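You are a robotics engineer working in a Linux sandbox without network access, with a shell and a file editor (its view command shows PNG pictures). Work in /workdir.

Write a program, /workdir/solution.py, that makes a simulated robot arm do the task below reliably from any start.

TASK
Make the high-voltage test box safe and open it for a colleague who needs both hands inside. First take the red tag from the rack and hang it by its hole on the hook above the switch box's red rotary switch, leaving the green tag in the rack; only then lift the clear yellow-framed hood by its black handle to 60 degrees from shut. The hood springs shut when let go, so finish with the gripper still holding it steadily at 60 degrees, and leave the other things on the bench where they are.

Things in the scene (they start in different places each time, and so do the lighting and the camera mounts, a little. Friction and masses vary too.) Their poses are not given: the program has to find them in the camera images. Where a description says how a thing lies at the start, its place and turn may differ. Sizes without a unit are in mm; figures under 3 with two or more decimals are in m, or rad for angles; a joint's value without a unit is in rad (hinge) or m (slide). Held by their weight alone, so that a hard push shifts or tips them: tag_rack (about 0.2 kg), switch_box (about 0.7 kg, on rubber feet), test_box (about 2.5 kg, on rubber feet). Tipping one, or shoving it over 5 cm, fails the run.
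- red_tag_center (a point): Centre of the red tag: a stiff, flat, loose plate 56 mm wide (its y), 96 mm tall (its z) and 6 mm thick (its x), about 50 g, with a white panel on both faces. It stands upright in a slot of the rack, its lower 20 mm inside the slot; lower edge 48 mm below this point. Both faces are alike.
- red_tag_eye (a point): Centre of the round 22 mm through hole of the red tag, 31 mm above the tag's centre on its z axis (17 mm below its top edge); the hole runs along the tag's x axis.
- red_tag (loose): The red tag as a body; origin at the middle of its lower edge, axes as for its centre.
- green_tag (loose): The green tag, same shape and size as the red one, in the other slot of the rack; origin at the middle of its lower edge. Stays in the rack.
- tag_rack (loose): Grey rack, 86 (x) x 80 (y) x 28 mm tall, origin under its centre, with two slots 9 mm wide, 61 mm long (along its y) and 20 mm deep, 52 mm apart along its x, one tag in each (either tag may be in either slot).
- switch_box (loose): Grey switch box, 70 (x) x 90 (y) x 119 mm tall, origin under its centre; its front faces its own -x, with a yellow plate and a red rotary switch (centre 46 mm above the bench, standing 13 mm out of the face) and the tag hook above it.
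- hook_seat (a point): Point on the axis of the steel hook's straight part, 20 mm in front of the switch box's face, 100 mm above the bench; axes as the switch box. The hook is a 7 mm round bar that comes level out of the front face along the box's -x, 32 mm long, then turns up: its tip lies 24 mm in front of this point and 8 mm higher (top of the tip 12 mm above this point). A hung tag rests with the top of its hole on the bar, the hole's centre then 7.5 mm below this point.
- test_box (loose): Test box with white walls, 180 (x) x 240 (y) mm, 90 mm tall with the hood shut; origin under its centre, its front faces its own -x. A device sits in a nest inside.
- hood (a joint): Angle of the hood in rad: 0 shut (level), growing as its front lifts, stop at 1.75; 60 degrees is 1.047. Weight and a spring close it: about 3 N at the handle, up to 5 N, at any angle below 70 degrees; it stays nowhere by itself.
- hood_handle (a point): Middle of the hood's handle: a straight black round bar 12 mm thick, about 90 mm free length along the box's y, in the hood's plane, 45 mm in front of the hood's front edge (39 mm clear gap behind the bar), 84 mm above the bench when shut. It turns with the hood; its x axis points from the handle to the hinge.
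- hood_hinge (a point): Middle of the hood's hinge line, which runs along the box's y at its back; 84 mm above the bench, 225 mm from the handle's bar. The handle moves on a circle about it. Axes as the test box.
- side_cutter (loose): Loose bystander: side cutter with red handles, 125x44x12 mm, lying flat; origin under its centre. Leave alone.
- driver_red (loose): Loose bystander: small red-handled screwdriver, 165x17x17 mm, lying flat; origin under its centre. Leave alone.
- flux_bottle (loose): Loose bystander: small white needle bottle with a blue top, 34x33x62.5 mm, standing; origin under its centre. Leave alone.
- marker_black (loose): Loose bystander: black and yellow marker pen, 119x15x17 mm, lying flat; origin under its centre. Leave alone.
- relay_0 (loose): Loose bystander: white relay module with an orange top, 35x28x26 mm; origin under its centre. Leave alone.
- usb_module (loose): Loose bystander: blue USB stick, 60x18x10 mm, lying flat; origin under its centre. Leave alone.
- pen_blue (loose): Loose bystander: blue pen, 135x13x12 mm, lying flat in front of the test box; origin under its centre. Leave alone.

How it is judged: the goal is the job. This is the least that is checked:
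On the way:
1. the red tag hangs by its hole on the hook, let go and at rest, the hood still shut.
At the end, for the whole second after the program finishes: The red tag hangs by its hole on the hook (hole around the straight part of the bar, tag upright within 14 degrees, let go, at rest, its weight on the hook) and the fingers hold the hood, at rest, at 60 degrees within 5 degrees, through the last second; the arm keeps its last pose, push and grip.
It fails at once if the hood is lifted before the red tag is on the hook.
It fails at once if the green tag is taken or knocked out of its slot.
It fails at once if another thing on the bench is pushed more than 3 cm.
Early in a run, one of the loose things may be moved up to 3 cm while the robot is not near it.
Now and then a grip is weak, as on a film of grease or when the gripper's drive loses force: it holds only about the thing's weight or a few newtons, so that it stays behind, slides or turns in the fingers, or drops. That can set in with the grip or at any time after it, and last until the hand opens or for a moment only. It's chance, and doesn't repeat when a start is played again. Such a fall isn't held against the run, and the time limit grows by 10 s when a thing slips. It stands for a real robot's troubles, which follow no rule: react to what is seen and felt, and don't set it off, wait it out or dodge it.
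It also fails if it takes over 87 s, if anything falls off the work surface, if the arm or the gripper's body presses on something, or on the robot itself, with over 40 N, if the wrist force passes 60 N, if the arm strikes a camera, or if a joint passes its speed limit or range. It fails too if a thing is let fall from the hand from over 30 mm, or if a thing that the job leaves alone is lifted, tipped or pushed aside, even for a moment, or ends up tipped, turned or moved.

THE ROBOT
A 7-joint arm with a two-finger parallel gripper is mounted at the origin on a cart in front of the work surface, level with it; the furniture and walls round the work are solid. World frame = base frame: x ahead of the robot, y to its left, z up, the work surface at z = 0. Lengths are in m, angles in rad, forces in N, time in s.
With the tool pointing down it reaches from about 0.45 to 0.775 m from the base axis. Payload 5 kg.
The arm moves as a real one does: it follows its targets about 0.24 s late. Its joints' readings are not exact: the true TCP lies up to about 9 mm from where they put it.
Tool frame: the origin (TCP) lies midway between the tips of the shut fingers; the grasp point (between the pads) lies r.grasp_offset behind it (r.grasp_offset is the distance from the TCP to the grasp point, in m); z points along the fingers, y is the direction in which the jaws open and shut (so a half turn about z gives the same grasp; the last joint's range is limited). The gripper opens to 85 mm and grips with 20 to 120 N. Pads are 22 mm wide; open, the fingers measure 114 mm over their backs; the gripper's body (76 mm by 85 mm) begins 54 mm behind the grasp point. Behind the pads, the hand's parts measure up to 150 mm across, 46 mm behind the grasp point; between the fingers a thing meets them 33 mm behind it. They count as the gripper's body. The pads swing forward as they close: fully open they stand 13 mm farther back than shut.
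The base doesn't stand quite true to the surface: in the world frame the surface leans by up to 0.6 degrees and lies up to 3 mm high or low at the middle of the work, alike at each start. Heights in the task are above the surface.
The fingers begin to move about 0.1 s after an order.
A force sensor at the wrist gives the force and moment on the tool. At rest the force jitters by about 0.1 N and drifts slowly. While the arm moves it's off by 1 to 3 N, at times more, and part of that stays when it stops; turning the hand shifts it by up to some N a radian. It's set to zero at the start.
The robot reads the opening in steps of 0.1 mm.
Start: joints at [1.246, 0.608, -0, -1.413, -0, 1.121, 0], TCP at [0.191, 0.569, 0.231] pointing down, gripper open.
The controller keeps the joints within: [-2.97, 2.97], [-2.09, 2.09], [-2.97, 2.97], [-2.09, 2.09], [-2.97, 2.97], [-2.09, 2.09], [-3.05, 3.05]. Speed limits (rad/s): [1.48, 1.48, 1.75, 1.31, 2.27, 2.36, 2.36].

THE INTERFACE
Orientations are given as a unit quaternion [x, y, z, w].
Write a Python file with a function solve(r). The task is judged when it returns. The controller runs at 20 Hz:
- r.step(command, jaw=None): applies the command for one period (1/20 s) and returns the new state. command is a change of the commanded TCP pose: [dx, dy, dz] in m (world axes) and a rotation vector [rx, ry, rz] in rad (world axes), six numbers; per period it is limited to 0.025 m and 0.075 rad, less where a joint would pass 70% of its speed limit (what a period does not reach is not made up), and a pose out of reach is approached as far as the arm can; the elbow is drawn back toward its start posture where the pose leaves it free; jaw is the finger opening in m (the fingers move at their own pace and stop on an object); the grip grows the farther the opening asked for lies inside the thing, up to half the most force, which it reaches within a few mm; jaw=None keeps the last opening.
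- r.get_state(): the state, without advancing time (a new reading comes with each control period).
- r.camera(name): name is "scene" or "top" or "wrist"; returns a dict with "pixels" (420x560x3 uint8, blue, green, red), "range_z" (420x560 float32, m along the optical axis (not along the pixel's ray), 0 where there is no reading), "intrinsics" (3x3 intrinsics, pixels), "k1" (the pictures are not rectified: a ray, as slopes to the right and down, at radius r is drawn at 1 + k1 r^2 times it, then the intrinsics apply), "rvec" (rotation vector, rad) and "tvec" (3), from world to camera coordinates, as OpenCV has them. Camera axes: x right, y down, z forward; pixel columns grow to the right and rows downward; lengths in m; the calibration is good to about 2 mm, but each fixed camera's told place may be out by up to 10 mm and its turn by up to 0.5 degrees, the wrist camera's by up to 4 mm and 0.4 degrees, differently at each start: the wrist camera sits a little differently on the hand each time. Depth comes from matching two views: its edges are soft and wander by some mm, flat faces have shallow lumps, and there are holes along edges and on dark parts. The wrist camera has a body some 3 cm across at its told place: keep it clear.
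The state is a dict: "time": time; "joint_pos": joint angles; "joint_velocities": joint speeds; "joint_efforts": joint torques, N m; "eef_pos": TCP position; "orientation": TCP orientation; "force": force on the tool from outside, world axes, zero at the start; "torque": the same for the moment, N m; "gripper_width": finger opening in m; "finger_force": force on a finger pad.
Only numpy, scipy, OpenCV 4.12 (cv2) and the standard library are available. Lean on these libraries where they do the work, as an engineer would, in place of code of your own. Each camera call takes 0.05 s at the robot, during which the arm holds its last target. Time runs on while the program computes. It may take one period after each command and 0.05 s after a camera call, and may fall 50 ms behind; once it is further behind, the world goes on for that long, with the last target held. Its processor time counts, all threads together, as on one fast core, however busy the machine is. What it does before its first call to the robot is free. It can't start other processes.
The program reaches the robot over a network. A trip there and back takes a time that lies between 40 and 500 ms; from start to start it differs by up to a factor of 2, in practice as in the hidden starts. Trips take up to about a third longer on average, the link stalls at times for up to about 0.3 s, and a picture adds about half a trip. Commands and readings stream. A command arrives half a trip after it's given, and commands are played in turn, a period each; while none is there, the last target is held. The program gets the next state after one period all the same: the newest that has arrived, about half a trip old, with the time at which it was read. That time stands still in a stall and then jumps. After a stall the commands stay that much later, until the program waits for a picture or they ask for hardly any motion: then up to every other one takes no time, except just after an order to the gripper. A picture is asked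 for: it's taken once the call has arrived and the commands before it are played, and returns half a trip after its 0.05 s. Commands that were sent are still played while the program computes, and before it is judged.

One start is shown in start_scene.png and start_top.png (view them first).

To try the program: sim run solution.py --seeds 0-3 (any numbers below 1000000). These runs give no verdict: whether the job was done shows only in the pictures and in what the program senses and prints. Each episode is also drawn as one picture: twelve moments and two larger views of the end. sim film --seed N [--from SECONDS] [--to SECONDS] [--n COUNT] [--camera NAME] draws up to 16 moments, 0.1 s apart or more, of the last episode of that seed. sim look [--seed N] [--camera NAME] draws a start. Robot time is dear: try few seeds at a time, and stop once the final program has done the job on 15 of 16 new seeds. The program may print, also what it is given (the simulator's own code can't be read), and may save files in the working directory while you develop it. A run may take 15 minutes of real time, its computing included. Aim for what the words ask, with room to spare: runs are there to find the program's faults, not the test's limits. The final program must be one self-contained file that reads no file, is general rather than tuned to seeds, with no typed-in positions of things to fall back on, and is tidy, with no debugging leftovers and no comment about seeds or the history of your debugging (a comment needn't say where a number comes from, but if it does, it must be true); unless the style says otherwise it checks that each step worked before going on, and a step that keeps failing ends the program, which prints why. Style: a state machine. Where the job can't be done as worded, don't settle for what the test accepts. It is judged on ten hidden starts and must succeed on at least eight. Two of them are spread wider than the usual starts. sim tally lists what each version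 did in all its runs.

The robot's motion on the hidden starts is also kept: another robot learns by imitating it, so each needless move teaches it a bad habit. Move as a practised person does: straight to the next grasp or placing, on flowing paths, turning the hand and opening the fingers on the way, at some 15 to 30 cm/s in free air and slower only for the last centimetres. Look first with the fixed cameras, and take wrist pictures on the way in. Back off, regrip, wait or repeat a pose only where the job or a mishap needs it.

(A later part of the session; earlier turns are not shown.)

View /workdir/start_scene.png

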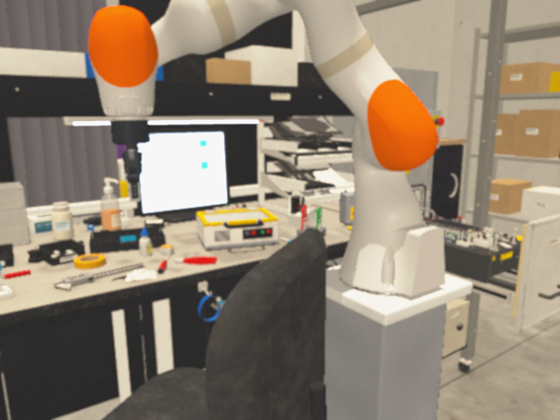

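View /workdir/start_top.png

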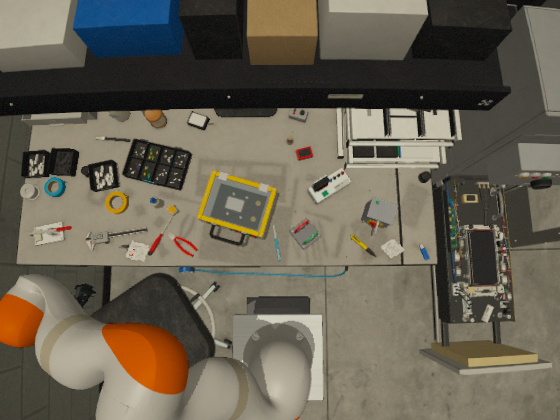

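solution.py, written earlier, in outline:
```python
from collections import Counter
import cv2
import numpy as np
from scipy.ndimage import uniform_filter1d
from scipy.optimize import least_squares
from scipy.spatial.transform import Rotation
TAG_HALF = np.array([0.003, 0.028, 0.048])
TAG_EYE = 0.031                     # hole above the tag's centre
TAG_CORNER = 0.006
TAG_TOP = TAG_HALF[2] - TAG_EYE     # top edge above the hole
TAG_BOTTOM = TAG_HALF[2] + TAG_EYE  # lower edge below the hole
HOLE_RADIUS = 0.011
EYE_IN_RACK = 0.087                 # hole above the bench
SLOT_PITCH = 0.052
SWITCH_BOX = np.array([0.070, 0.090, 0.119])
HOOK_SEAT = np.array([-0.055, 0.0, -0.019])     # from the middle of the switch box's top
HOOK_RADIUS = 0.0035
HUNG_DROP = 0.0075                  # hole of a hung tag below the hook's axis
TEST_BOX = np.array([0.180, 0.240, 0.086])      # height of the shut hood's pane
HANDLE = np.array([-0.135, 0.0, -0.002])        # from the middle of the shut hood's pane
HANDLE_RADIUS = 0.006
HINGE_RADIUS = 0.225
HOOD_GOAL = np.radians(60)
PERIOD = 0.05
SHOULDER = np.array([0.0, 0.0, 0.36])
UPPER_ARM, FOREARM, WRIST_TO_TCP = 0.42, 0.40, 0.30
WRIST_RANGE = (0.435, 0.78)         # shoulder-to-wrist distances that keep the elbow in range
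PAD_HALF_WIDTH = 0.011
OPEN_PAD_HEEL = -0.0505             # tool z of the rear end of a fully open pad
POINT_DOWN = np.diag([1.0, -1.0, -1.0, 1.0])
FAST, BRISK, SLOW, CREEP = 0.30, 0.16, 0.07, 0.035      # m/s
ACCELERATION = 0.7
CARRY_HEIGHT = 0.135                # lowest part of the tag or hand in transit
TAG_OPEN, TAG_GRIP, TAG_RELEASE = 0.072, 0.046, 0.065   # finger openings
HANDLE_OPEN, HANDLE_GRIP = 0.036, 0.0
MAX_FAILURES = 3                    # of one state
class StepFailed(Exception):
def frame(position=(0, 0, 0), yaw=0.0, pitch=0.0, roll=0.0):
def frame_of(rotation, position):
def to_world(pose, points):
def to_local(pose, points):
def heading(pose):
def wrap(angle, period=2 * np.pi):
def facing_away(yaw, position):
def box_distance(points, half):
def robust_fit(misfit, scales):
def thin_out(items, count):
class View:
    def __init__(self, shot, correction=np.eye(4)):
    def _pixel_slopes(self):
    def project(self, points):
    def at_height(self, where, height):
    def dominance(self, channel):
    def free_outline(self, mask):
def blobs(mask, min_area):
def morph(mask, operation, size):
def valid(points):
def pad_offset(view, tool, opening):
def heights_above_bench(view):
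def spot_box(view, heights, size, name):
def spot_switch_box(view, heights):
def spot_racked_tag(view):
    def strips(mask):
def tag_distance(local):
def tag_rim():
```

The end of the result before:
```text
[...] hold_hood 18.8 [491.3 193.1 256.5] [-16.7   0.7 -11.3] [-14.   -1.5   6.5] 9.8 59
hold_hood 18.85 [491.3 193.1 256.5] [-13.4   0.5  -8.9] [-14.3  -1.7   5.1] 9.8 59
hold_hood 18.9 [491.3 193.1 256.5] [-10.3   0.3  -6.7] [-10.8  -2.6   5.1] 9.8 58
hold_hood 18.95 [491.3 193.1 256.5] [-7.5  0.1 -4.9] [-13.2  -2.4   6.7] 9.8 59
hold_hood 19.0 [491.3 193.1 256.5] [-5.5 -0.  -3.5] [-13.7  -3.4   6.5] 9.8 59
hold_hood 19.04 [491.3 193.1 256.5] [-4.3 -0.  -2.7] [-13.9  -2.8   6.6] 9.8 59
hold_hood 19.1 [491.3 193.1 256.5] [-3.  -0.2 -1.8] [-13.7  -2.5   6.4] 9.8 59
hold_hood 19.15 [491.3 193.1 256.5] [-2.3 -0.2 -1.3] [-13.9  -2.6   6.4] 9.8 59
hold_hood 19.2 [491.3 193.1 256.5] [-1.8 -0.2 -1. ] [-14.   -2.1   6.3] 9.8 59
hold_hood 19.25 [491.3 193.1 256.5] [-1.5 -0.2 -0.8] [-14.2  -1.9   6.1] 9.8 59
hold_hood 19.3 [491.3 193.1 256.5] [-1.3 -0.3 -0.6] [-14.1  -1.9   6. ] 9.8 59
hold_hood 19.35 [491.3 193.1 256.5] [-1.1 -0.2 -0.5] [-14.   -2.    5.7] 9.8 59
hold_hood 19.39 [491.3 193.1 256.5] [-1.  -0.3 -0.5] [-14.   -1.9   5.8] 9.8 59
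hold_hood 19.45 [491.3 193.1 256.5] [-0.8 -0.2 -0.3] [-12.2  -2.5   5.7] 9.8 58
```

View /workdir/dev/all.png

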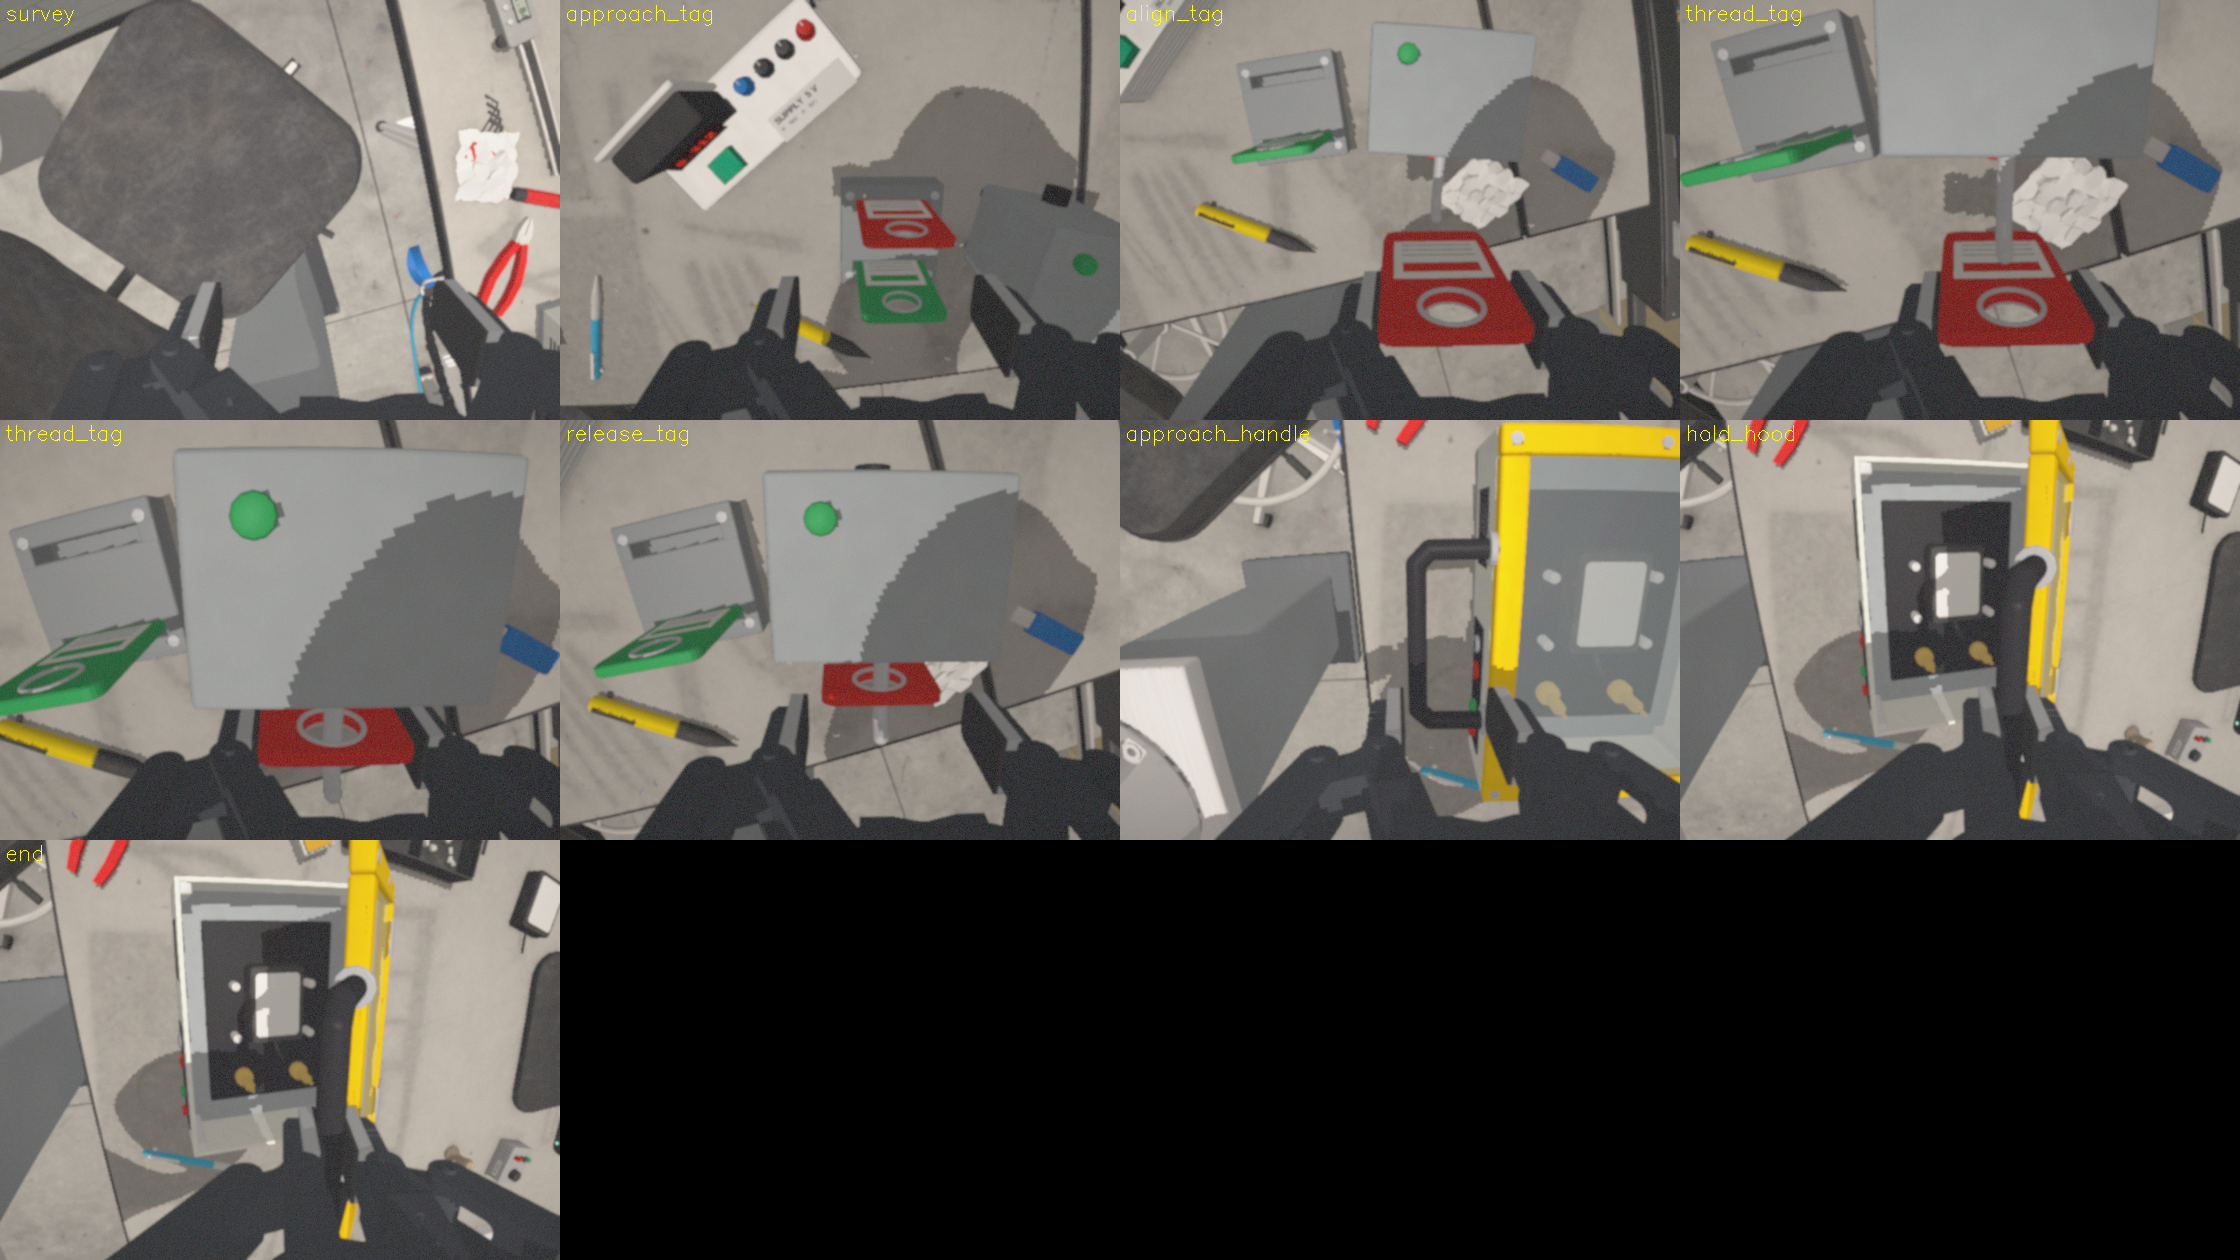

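```bash
cd /workdir/dev; cat > m.py <<'E'
import sys,pickle;sys.path.insert(0,'/workdir')
from solution import *
np.set_printoptions(suppress=True,linewidth=200,precision=1)
def endcheck(i):
    log,pics,corr,mount=pickle.load(open(f'r{i}.pkl','rb'))
    c=pics[-3];v=View(c,corr);H=c['handle'];tool=v.pose@np.linalg.inv(mount)
    L=to_local(H,valid(v.points.reshape(-1,3)))
    rim=L[(abs(L[:,1])<.1)&(L[:,2]>-.016)&(L[:,2]<.004)&(abs(L[:,0]-.047)<.03)]
    bar=measure_bar(v,H@frame(.225*np.array([.5,0,.866])),(.018,.036),.015);b=to_local(H,bar)
    fr=L[(L[:,2]>.12)&(L[:,2]<.18)&(abs(L[:,0]-.135)<.03)&(L[:,1]>.06)&(L[:,1]<.1)]
    sh=np.median(rim[:,0])-.047
    # independent angle from the scene camera's depth on the hood
    s=View(pics[-1]);Q=to_local(H,valid(s.points.reshape(-1,3)))-[.225,0,0];r=np.hypot(Q[:,0],Q[:,2]);a=np.degrees(np.arctan2(Q[:,2],-Q[:,0]))
    k=(abs(Q[:,1])<.1)&(r>.05)&(r<.16)&(abs(a-60)<20);P=Q[k][:,::2];n=np.polyfit(P[:,1],P[:,0],1) if k.sum()>30 else [np.nan]
    print(i,'front wall shift mm %.1f rim z %.1f'%(sh*1000,np.median(rim[:,2])*1000),'bar in tool',to_local(tool,bar)*1000,'angle by height %.1f by hinge %.1f radius %.1f scene slope %.1f'%(np.degrees(np.arcsin(b[2]/.225)),np.degrees(np.arctan2(b[2],.225+sh-b[0])),np.hypot(b[2],.225+sh-b[0])*1000,np.degrees(np.arctan2(1,n[0]))))
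if __name__=='__main__':
  for i in sys.argv[1:]: endcheck(i)
E
python3 m.py 0 1; cat > m2.py <<'E'
from m import *
for i in(0,1):
    log,pics,corr,mount=pickle.load(open(f'r{i}.pkl','rb'))
    for c in pics:
        if c['cam']!='wrist':continue
        v=View(c,corr);tool=v.pose@np.linalg.inv(mount);w=c['s']['gripper_width'];x,y,z=to_local(tool,valid(v.points[v.depth<.2])).T
        k=(y>w/2+.002)&(y<w/2+.005)&(abs(x-.006)<.003)&(z<-.03)&(z>-.056)
        print(c['name'],round(w*1000,1),np.median(z[k])*1000+37.4 if k.sum() else None)
E
python3 m2.py
```

```text
0 front wall shift mm 15.1 rim z -1.4 bar in tool [  0.2   0.1 -14.6] angle by height 56.6 by hinge 56.1 radius 226.4 scene slope 123.8
1 front wall shift mm 11.1 rim z -4.3 bar in tool [  0.4  -0.4 -14.5] angle by height 56.5 by hinge 56.8 radius 224.2 scene slope 122.7
survey 85.4 -12.998833033167465
approach_tag 72.0 -8.761636134218826
align_tag 54.9 -4.456676422279088
thread_tag 54.9 -4.502086343751202
thread_tag 54.9 -3.7675367521135854
release_tag 64.9 -6.463213472809876
approach_handle 36.0 -1.9649955001460668
hold_hood 9.8 -7.675516670121311
end 9.8 -8.30740512902667
survey 85.4 -12.985999252061148
approach_tag 72.0 -8.740405113758122
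align_tag 54.8 -4.835239486653627
thread_tag 54.8 -4.267562920040298
thread_tag 54.8 -4.384843341723595
release_tag 64.9 -6.464510649377431
approach_handle 36.0 -2.0123411299378375
hold_hood 9.8 -11.095466687536486
end 9.8 -11.03381671870666
```

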